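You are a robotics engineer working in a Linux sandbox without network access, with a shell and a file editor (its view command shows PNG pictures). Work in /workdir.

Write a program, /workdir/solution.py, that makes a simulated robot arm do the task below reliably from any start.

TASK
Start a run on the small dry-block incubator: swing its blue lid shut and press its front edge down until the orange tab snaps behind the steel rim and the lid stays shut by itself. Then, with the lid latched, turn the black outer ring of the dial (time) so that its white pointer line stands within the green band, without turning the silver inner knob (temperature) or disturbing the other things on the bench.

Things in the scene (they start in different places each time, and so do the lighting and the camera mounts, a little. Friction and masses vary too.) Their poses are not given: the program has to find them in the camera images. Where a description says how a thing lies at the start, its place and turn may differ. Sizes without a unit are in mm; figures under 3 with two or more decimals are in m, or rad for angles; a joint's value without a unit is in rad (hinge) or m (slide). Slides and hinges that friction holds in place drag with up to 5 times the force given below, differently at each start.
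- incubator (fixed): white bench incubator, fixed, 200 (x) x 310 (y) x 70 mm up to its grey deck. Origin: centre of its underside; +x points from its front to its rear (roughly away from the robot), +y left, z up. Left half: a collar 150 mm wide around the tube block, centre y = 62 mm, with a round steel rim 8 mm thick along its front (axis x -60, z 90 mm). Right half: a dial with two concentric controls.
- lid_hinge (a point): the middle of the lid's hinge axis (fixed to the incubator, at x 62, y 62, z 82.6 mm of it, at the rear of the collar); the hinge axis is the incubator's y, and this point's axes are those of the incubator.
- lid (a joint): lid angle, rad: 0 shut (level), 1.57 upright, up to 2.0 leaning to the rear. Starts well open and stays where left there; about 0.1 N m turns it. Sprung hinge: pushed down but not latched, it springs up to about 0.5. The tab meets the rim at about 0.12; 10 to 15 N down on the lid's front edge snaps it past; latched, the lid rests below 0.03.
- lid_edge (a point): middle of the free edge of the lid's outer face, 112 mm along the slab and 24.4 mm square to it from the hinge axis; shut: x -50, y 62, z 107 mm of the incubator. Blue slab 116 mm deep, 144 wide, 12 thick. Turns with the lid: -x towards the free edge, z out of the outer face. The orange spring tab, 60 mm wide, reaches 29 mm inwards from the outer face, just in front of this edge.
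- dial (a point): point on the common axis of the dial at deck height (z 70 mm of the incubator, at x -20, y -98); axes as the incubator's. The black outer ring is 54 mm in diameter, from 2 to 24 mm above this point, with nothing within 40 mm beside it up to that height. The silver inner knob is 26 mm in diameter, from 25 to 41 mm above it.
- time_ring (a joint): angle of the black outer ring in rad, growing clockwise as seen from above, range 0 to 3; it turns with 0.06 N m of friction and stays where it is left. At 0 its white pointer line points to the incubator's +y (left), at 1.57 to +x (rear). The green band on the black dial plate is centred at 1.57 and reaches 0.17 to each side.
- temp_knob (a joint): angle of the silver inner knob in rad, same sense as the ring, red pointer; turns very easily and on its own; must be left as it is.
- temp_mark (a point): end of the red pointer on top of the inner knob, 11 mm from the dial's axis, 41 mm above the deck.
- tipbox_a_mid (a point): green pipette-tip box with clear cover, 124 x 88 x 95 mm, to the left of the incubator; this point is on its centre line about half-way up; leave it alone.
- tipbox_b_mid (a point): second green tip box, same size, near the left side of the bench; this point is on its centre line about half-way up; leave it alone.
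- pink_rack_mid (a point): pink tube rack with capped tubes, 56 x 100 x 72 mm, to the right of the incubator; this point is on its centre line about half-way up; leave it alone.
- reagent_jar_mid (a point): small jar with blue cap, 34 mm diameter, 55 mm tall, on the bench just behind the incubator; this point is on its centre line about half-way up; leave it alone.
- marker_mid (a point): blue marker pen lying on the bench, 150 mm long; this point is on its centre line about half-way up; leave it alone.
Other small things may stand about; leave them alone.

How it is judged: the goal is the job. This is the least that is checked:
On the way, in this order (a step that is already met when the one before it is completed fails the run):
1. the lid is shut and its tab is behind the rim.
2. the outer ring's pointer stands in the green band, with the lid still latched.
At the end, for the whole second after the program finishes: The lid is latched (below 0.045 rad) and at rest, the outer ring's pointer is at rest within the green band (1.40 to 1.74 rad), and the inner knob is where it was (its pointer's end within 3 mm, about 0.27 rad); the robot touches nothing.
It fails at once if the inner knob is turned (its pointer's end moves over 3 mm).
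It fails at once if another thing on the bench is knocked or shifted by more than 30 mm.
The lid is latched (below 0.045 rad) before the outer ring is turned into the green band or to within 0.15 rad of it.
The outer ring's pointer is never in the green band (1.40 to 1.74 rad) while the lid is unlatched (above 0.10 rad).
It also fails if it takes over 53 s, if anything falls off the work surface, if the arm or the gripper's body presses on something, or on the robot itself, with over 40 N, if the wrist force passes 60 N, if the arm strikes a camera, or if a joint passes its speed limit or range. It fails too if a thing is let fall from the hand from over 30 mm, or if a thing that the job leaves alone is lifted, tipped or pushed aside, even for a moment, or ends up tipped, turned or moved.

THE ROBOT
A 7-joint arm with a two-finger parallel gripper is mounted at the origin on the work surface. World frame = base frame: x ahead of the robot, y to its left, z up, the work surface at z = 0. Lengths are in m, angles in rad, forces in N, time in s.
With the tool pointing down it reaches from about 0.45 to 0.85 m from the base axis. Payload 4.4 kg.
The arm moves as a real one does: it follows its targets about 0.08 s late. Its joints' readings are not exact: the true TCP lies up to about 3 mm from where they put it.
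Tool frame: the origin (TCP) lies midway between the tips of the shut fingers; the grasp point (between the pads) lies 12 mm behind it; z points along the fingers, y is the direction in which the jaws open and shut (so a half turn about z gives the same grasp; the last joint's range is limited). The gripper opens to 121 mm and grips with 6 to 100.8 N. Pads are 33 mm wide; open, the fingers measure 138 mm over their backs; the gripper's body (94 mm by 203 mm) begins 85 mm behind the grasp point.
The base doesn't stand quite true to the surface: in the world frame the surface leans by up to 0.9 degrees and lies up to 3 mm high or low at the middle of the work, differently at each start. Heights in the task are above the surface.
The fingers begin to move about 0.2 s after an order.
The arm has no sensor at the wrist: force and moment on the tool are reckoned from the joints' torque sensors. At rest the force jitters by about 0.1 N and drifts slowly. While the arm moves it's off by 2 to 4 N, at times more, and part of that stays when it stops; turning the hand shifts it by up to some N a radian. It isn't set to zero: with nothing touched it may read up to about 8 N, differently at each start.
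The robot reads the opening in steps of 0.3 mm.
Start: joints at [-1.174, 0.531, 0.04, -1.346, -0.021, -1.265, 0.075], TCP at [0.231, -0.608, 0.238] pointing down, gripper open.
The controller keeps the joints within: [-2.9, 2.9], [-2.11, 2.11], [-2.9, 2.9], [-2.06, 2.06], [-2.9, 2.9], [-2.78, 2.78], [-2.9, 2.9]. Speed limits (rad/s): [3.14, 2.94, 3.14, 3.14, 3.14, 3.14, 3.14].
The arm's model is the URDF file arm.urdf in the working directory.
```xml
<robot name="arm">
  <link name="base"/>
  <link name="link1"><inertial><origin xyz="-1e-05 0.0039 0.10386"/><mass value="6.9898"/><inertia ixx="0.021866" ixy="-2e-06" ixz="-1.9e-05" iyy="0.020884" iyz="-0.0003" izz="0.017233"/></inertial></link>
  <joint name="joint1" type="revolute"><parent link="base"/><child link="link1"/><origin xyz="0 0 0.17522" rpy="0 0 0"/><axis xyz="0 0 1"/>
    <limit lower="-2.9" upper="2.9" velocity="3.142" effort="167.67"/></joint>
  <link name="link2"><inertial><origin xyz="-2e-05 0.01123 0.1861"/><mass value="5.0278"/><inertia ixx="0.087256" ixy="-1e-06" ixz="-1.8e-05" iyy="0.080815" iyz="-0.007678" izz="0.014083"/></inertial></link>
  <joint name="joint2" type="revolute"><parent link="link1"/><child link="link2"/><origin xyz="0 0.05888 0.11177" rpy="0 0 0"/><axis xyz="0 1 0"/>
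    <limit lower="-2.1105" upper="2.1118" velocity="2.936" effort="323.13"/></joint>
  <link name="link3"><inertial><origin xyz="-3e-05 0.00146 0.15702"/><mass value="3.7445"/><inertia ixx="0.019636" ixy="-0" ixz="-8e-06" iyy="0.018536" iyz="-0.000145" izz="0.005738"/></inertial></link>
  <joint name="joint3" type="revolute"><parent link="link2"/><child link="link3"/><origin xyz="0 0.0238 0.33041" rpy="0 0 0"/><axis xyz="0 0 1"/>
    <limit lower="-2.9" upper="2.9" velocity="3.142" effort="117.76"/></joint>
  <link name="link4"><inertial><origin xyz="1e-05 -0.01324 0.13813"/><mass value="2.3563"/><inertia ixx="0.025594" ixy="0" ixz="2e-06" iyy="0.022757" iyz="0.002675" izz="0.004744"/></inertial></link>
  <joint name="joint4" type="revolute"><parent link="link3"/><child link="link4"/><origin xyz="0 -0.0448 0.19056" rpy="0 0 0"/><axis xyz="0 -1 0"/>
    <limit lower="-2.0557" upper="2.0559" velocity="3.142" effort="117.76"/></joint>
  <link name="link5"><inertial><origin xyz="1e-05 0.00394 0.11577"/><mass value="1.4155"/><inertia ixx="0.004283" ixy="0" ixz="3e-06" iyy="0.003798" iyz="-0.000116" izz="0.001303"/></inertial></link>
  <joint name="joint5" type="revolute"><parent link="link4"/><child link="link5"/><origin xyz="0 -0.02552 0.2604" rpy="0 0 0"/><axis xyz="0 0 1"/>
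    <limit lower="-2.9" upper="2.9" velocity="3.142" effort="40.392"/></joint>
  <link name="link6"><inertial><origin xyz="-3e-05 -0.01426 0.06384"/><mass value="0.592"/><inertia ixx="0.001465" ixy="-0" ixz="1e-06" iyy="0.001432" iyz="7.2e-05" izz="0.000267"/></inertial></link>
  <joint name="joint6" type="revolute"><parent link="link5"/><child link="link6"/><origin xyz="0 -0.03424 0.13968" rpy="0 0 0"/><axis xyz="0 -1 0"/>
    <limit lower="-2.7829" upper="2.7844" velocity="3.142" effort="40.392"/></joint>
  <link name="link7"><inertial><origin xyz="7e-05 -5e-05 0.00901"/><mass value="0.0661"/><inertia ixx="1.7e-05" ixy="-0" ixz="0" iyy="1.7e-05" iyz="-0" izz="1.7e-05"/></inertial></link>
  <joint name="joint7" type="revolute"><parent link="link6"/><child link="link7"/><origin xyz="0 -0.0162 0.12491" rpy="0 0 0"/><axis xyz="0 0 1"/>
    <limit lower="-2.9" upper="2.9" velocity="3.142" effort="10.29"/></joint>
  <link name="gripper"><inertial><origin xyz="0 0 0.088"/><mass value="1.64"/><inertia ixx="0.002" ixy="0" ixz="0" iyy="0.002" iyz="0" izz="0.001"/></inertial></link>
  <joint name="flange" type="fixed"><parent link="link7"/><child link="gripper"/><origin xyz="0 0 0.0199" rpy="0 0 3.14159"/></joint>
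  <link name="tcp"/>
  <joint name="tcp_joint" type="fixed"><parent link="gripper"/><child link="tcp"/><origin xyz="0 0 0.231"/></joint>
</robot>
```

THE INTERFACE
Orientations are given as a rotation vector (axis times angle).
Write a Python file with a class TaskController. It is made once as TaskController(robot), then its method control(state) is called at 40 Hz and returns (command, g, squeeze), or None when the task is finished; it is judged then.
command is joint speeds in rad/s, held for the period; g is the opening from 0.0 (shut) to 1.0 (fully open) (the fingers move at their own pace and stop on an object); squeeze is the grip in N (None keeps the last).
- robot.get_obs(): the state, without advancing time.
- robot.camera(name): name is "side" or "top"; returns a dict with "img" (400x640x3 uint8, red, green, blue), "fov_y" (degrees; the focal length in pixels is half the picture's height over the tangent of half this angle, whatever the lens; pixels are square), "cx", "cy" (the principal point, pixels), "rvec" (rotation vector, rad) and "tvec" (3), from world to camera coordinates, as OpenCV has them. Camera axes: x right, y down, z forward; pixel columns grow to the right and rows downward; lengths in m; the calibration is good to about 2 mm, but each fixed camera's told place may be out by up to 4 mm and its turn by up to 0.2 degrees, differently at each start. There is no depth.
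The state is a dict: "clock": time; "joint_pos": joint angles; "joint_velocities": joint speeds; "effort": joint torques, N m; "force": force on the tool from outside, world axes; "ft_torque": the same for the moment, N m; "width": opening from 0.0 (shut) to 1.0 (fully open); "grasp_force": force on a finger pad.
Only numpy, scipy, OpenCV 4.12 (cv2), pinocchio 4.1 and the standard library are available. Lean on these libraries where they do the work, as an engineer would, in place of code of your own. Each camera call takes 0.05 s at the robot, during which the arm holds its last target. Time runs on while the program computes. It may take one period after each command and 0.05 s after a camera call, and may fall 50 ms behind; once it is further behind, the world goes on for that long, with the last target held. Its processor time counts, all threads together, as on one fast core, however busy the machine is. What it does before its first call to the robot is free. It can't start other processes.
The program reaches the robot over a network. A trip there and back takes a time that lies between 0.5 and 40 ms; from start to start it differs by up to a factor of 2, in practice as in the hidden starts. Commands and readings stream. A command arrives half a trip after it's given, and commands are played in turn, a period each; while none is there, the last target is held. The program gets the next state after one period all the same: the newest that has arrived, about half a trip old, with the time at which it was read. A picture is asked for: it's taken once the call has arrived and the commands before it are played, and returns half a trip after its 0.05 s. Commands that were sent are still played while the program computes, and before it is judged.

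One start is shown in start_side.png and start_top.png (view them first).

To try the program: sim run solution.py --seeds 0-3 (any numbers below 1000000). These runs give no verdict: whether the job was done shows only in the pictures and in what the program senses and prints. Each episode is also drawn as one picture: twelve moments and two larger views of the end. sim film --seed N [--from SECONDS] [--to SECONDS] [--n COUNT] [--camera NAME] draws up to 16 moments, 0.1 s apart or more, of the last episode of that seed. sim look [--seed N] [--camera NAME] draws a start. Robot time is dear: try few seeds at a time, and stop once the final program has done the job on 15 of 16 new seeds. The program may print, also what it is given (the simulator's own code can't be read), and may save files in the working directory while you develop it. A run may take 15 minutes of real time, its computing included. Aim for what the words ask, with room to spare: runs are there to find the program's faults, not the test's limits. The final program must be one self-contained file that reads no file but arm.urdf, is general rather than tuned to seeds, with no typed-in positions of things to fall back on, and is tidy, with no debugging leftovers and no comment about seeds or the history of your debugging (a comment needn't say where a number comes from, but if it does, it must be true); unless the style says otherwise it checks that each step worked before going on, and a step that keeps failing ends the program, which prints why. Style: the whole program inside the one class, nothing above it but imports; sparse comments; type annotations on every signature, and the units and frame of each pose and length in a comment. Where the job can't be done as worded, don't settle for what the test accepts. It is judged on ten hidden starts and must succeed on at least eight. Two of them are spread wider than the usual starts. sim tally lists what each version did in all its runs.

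View /workdir/start_side.png

View /workdir/start_top.png

```bash
cd /workdir; ls -la; sim --help; sim run --help; sim look --help; sim film --help; nproc; python3 -V
```

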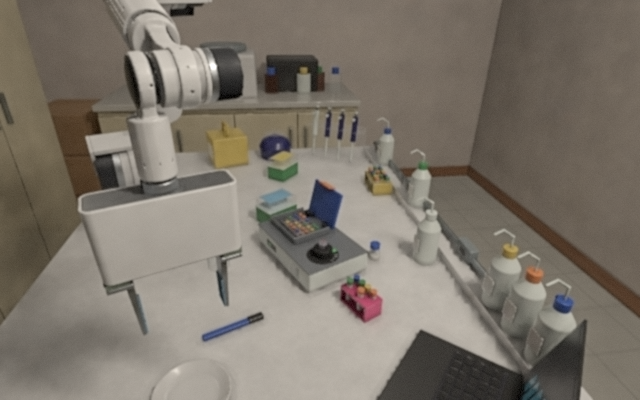

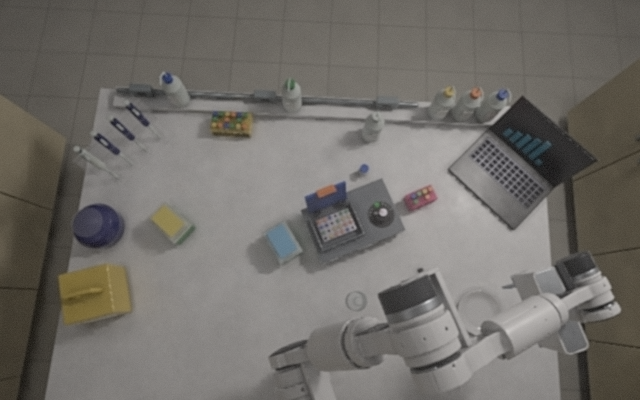

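```text
total 648
drwxr-xr-x  3 agent agent   4096 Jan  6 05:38 .
drwxr-xr-x 23 root  root    4096 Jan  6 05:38 ..
-rw-r--r--  1 agent agent   3484 Jan  1  1970 arm.urdf
drwxr-xr-x  2 agent agent   4096 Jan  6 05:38 pics
-rw-r--r--  1 agent agent 316653 Jan  1  1970 start_side.png
-rw-r--r--  1 agent agent 326421 Jan  1  1970 start_top.png
usage: sim [-h] {run,look,film,tally} ...

positional arguments:
  {run,look,film,tally}

options:
  -h, --help            show this help message and exit
usage: sim run [-h] [--seeds SEEDS] [--film] program

positional arguments:
  program

options:
  -h, --help     show this help message and exit
  --seeds SEEDS
  --film
usage: sim look [-h] [--seed SEED] [--camera CAMERA]

options:
  -h, --help       show this help message and exit
  --seed SEED
  --camera CAMERA
usage: sim film [-h] [--seed SEED] [--from START] [--to STOP] [--n N]
                [--camera CAMERA]

options:
  -h, --help       show this help message and exit
  --seed SEED
  --from START
  --to STOP
  --n N
  --camera CAMERA
4
Python 3.13.15
```

```bash
cd /workdir; cat arm.urdf | head -5; ls pics; sim look --seed 1; sim look --seed 2 --camera top; sim tally; ls pics; python3 -c "import matplotlib; print('mpl')"; pip list 2>/dev/null
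```

```bash
cd /workdir; python3 -c "
import cv2
a=cv2.imread('start_top.png');b=cv2.imread('start_side.png');print(a.shape)
a=cv2.resize(a[150:290,260:450],None,fx=6,fy=6,interpolation=cv2.INTER_CUBIC)
b=cv2.resize(b[170:310,230:420],None,fx=6,fy=6,interpolation=cv2.INTER_CUBIC)
cv2.imwrite('/tmp/z.png',cv2.vconcat([a,b]))"
```

View /tmp/z.png

```text
<robot name="arm">
  <link name="base"/>
  <link name="link1"><inertial><origin xyz="-1e-05 0.0039 0.10386"/><mass value="6.9898"/><inertia ixx="0.021866" ixy="-2e-06" ixz="-1.9e-05" iyy="0.020884" iyz="-0.0003" izz="0.017233"/></inertial></link>
  <joint name="joint1" type="revolute"><parent link="base"/><child link="link1"/><origin xyz="0 0 0.17522" rpy="0 0 0"/><axis xyz="0 0 1"/>
    <limit lower="-2.9" upper="2.9" velocity="3.142" effort="167.67"/></joint>
picture: /workdir/pics/look_1.png
picture: /workdir/pics/look_2.png
no runs yet
look_1.png
look_2.png
Traceback (most recent call last):
  File "<string>", line 1, in <module>
    import matplotlib; print('mpl')
    ^^^^^^^^^^^^^^^^^
ModuleNotFoundError: No module named 'matplotlib'
```

```text
(400, 640, 3)
```

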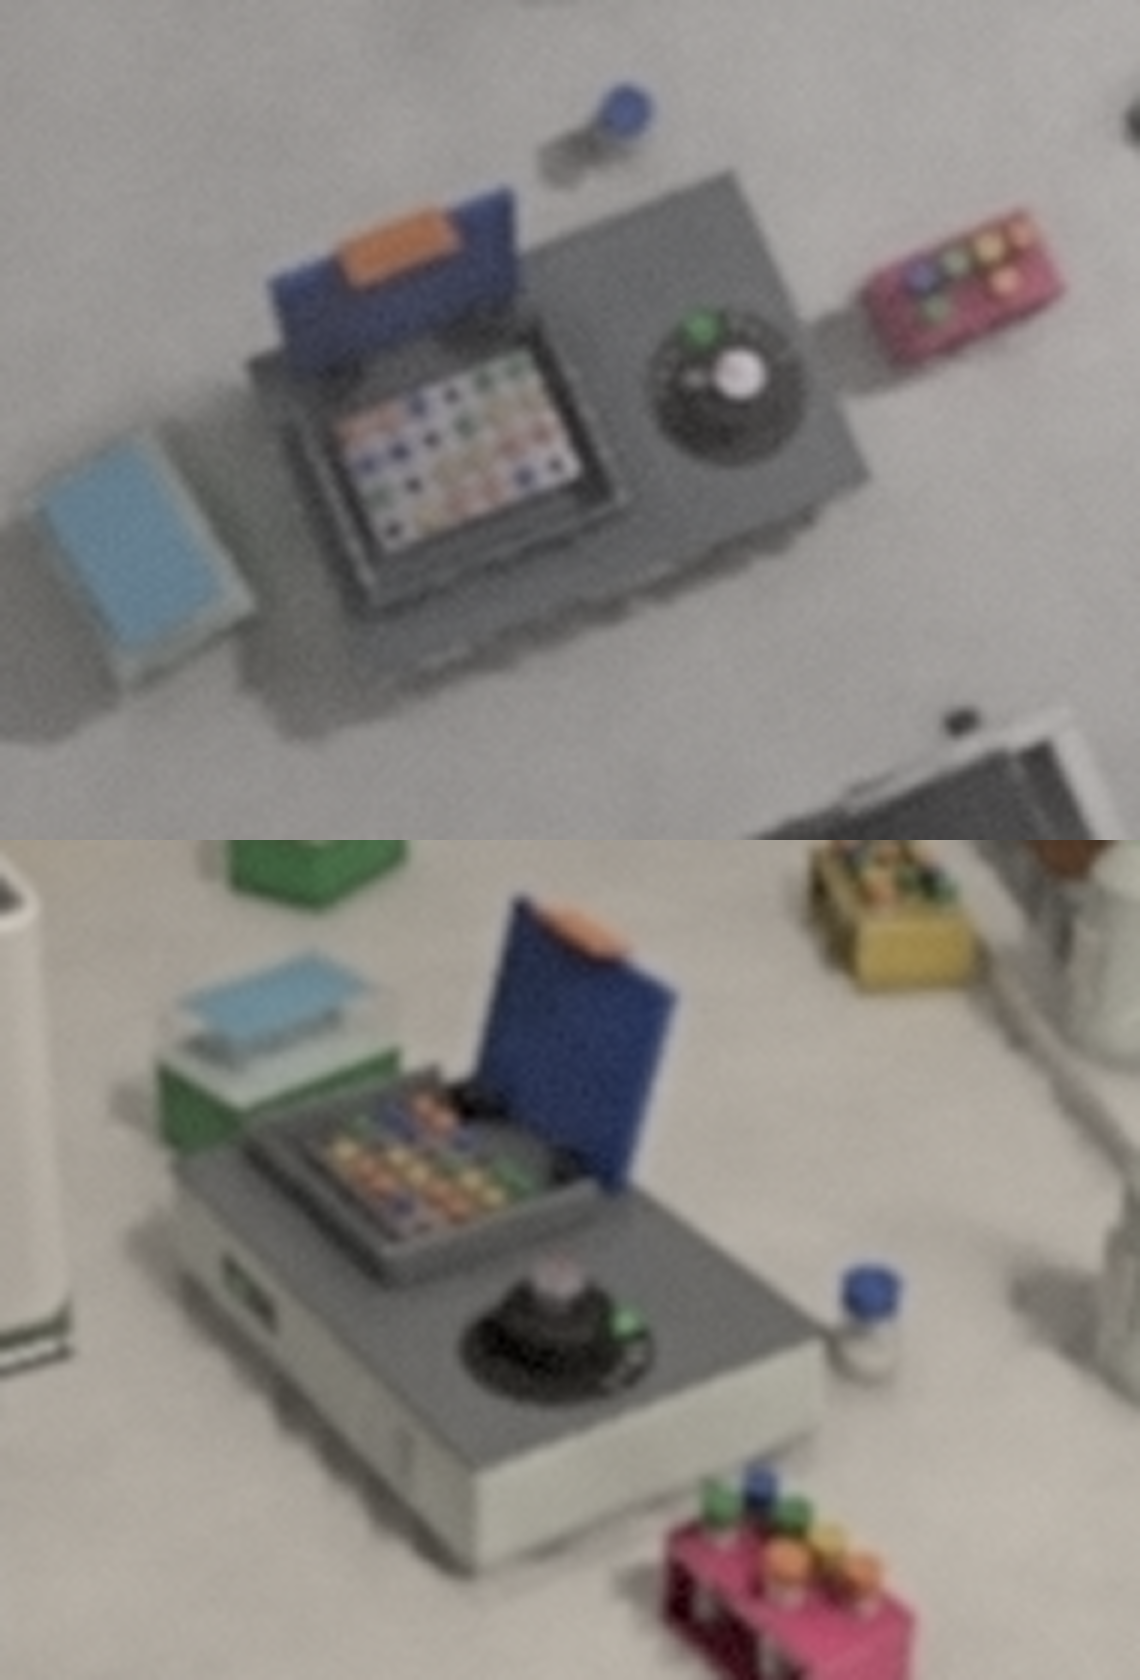

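```bash
cd /workdir; mkdir -p data; cat > cap.py <<'E'
import numpy as np, pickle, time, os
class TaskController:
    def __init__(s, robot):
        s.r=robot
    def control(s, st):
        d={'top':[s.r.camera('top') for _ in range(6)],'side':[s.r.camera('side') for _ in range(4)],'st':st}
        n=len([f for f in os.listdir('data') if f.startswith('cap')])
        pickle.dump(d,open('data/cap_%d.pkl'%time.time_ns(),'wb'))
        for k in ('top','side'): print({a:b for a,b in d[k][0].items() if a!='img'})
        print(st, s.r.get_obs()['clock'])
        return None
E
time sim run cap.py --seeds 0-7; ls data pics
```

View /workdir/pics/look_1.png

```text
seed 0: ran (1.82 s)
  peaks (forces smoothed over 0.04 s; joint_speed as a share of its limit): {'wrist_N': 0.03, 'joint_speed': 0.0}
  printed:
    {'fov_y': 50.079464295721316, 'cx': 313.7308095954894, 'cy': 203.39847803937573, 'rvec': array([ 2.07493192, -2.11785583,  0.23248958]), 'tvec': array([-0.02032143,  0.5636983 ,  1.4334048 ])}
    {'fov_y': 54.31318407628758, 'cx': 321.50844800450176, 'cy': 199.4420391724286, 'rvec': array([ 2.00836747, -0.14838772,  0.1055482 ]), 'tvec': array([-0.54994004,  0.14288786,  1.24148508])}
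    {'clock': 0.0, 'joint_pos': array([-1.17370035,  0.53120708,  0.04037944, -1.34582783, -0.02126763,
           -1.2650251 ,  0.07541096]), 'joint_velocities': array([-1.97503401e-03, -9.49406186e-04, -1.21775121e-03,  3.36432875e-05,
            9.12899922e-04,  3.39063068e-03,  5.31908324e-04]), 'effort': array([ -2.22250854, -52.11729583,  -3.96671807,  20.30245824,
            -1.99101219,   0.44191367,   0.11499523]), 'force': array([ 2.26383096,  2.37099324, -3.84510208]), 'ft_torque': array([ 0.3850266 , -0.20678255,  0.09734109]), 'grasp_force': 0.0, 'width': 0.998827608982827} 0.525
seed 1: ran (1.83 s)
  peaks (forces smoothed over 0.04 s; joint_speed as a share of its limit): {'wrist_N': 0.03, 'joint_speed': 0.0}
  printed:
    {'fov_y': 50.079464295721316, 'cx': 313.7308095954894, 'cy': 203.39847803937573, 'rvec': array([ 2.064126  , -2.13942272,  0.2314535 ]), 'tvec': array([0.00256793, 0.56326279, 1.4591953 ])}
    {'fov_y': 54.31318407628758, 'cx': 321.50844800450176, 'cy': 199.4420391724286, 'rvec': array([ 2.02729519, -0.19316143,  0.06783081]), 'tvec': array([-0.53877528,  0.16965253,  1.23951271])}
    {'clock': 0.0, 'joint_pos': array([-1.17371394,  0.5312129 ,  0.04036183, -1.34648914, -0.02127604,
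           -1.26500286,  0.07539702]), 'joint_velocities': array([-0.00167514,  0.00012966,  0.00193856,  0.00216887,  0.00114425,
            0.00145375,  0.00085688]), 'effort': array([ 1.51690311e+00, -5.09742876e+01, -1.50676620e+00,  1.62613846e+01,
           -7.47332005e-01, -4.81074777e-01, -2.50605906e-02]), 'force': array([-0.19396913, -3.67211404, -1.02960272]), 'ft_torque': array([-0.00397151, -0.0011024 , -0.0338557 ]), 'grasp_force': 0.0, 'width': 0.998827608982827} 0.5333
seed 2: ran (1.82 s)
  peaks (forces smoothed over 0.04 s; joint_speed as a share of its limit): {'wrist_N': 0.03, 'joint_speed': 0.0}
  printed:
    {'fov_y': 50.079464295721316, 'cx': 313.7308095954894, 'cy': 203.39847803937573, 'rvec': array([ 2.01817723, -2.17439307,  0.24851068]), 'tvec': array([0.01067927, 0.56666584, 1.45350406])}
    {'fov_y': 54.31318407628758, 'cx': 321.50844800450176, 'cy': 199.4420391724286, 'rvec': array([ 2.03990984, -0.16110927,  0.1156406 ]), 'tvec': array([-0.55686315,  0.1370348 ,  1.23919508])}
    {'clock': 0.0, 'joint_pos': array([-1.17367927,  0.53121316,  0.04037624, -1.34648463, -0.02127097,
           -1.26500148,  0.0754018 ]), 'joint_velocities': array([ 0.00121769,  0.0006611 ,  0.00107454, -0.00146315,  0.00121265,
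            0.00055775,  0.00025265]), 'effort': array([-2.09306991e-01, -5.19223712e+01, -2.53683924e+00,  1.80962799e+01,
           -1.48065209e+00, -5.86445890e-02,  1.17048654e-02]), 'force': array([-0.1869635 , -0.23857233, -3.67547441]), 'ft_torque': array([ 0.08435331, -0.27193527,  0.01009819]), 'grasp_force': 0.0, 'width': 0.998827608982827} 0.525
seed 3: ran (1.82 s)
  peaks (forces smoothed over 0.04 s; joint_speed as a share of its limit): {'wrist_N': 0.03, 'joint_speed': 0.0}
  printed:
    {'fov_y': 50.079464295721316, 'cx': 313.7308095954894, 'cy': 203.39847803937573, 'rvec': array([ 2.1795885 , -2.02083767,  0.23010606]), 'tvec': array([-0.04516309,  0.54016856,  1.45745566])}
    {'fov_y': 54.31318407628758, 'cx': 321.50844800450176, 'cy': 199.4420391724286, 'rvec': array([ 2.01264617, -0.14775355,  0.12596773]), 'tvec': array([-0.53476083,  0.13849879,  1.21533384])}
    {'clock': 0.0, 'joint_pos': array([-1.17367639,  0.53121246,  0.04037631, -1.34582947, -0.02124641,
           -1.26500265,  0.07540398]), 'joint_velocities': array([ 1.64040281e-04,  1.23631938e-03, -5.57872514e-04, -9.04121693e-04,
            3.14296175e-05, -1.03173103e-03, -3.11461908e-05]), 'effort': array([ -1.90960445, -48.57255586,  -3.31113099,  17.36551625,
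            -1.32870567,  -0.06937298,   0.08327642]), 'force': array([1.54834343, 0.93000066, 1.97325335]), 'ft_torque': array([-0.02434476, -0.1156541 ,  0.06107428]), 'grasp_force': 0.0, 'width': 0.998827608982827} 0.525
seed 4: ran (1.83 s)
  peaks (forces smoothed over 0.04 s; joint_speed as a share of its limit): {'wrist_N': 0.02, 'joint_speed': 0.0}
  printed:
    {'fov_y': 50.079464295721316, 'cx': 313.7308095954894, 'cy': 203.39847803937573, 'rvec': array([ 2.17353504, -2.02514013,  0.23781182]), 'tvec': array([-0.05225649,  0.56315975,  1.46433927])}
    {'fov_y': 54.31318407628758, 'cx': 321.50844800450176, 'cy': 199.4420391724286, 'rvec': array([ 2.03472242, -0.12260852,  0.06618785]), 'tvec': array([-0.52245335,  0.14668374,  1.28624719])}
    {'clock': 0.0, 'joint_pos': array([-1.17370942,  0.53121317,  0.04036591, -1.34647704, -0.02127295,
           -1.26500456,  0.07538884]), 'joint_velocities': array([-5.54271593e-04, -9.43047843e-04, -9.40449333e-04,  1.84658014e-04,
            7.22392764e-04, -2.76313178e-05, -1.95020811e-04]), 'effort': array([  3.47597566, -50.43563893,   0.52264409,  17.38033248,
             0.37308493,   0.22211243,   0.21438592]), 'force': array([-4.91523007, -1.26276973, -0.99723739]), 'ft_torque': array([-0.2100513 ,  0.68775294,  0.23513777]), 'grasp_force': 0.0, 'width': 0.998827608982827} 0.5333
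seed 5: ran (1.83 s)
  peaks (forces smoothed over 0.04 s; joint_speed as a share of its limit): {'wrist_N': 0.03, 'joint_speed': 0.0}
  printed:
    {'fov_y': 50.079464295721316, 'cx': 313.7308095954894, 'cy': 203.39847803937573, 'rvec': array([ 2.00969599, -2.1848443 ,  0.2307514 ]), 'tvec': array([0.01690279, 0.55517938, 1.44676937])}
    {'fov_y': 54.31318407628758, 'cx': 321.50844800450176, 'cy': 199.4420391724286, 'rvec': array([ 1.99780999, -0.18966414,  0.08456622]), 'tvec': array([-0.53055335,  0.18354684,  1.23767336])}
    {'clock': 0.0, 'joint_pos': array([-1.17368736,  0.53187347,  0.04037111, -1.34649687, -0.0212625 ,
           -1.26502223,  0.07538666]), 'joint_velocities': array([-1.08113782e-03, -1.53149775e-03,  7.12427496e-04,  4.62779303e-05,
            7.33454097e-04, -2.19190354e-03, -1.03056989e-03]), 'effort': array([  0.67955778, -46.08598403,  -1.44385688,  15.75617327,
            -0.45700179,  -1.03360593,  -0.21647647]), 'force': array([-0.28113737, -2.48905977, -0.78452086]), 'ft_torque': array([-0.89807346,  0.17810948, -0.22868374]), 'grasp_force': 0.0, 'width': 0.998827608982827} 0.5333
seed 6: ran (1.82 s)
  peaks (forces smoothed over 0.04 s; joint_speed as a share of its limit): {'wrist_N': 0.02, 'joint_speed': 0.0}
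  printed:
    {'fov_y': 50.079464295721316, 'cx': 313.7308095954894, 'cy': 203.39847803937573, 'rvec': array([ 2.13572519, -2.09098929,  0.2181179 ]), 'tvec': array([-0.04544242,  0.56880644,  1.45592017])}
    {'fov_y': 54.31318407628758, 'cx': 321.50844800450176, 'cy': 199.4420391724286, 'rvec': array([ 2.01164825, -0.11895581,  0.09819295]), 'tvec': array([-0.53741505,  0.15068539,  1.25673129])}
    {'clock': 0.0, 'joint_pos': array([-1.17371722,  0.53120527,  0.04036375, -1.34583208, -0.02128401,
           -1.26500105,  0.07539871]), 'joint_velocities': array([ 9.14758823e-05, -1.23334399e-03, -5.89648087e-04, -2.36450544e-04,
            2.26694074e-04,  3.95135617e-04,  4.50611196e-04]), 'effort': array([  0.38204233, -49.34596771,  -1.67557227,  19.62675593,
            -1.56351558,   1.08946559,  -0.62084103]), 'force': array([-0.42006863,  3.7836369 ,  0.25748353]), 'ft_torque': array([ 0.5748452 ,  0.10780803, -0.62085049]), 'grasp_force': 0.0, 'width': 0.998827608982827} 0.525
seed 7: ran (1.82 s)
  peaks (forces smoothed over 0.04 s; joint_speed as a share of its limit): {'wrist_N': 0.03, 'joint_speed': 0.0}
  printed:
    {'fov_y': 50.079464295721316, 'cx': 313.7308095954894, 'cy': 203.39847803937573, 'rvec': array([ 2.17220492, -1.99171604,  0.24248235]), 'tvec': array([-0.05540962,  0.55656587,  1.43368112])}
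    {'fov_y': 54.31318407628758, 'cx': 321.50844800450176, 'cy': 199.4420391724286, 'rvec': array([ 2.01650336, -0.17780446,  0.08100461]), 'tvec': array([-0.51879109,  0.15144811,  1.26104043])}
    {'clock': 0.0, 'joint_pos': array([-1.17368758,  0.53121356,  0.04037387, -1.34649912, -0.02125853,
           -1.26501793,  0.07539842]), 'joint_velocities': array([ 1.42669438e-04, -4.04461500e-05,  1.56051898e-03, -1.03984264e-03,
            4.87798350e-04,  4.62619089e-05, -4.20700195e-04]), 'effort': array([ -0.41114848, -49.6992165 ,  -2.46280239,  15.74207182,
            -1.03376715,  -0.71323266,  -0.10485777]), 'force': array([ 0.91910705, -2.53948948,  0.04567582]), 'ft_torque': array([-0.30128975, -0.10347791, -0.10457955]), 'grasp_force': 0.0, 'width': 0.998827608982827} 0.5167
8 run
data:
cap_1799213941347319761.pkl
cap_1799213941597958416.pkl
cap_1799213942356828501.pkl
cap_1799213942457141785.pkl
cap_1799213946104566368.pkl
cap_1799213946599591608.pkl
cap_1799213947168788054.pkl
cap_1799213947337557284.pkl

pics:
look_1.png
look_2.png

real	0m10.366s
user	0m0.024s
sys	0m0.004s
```

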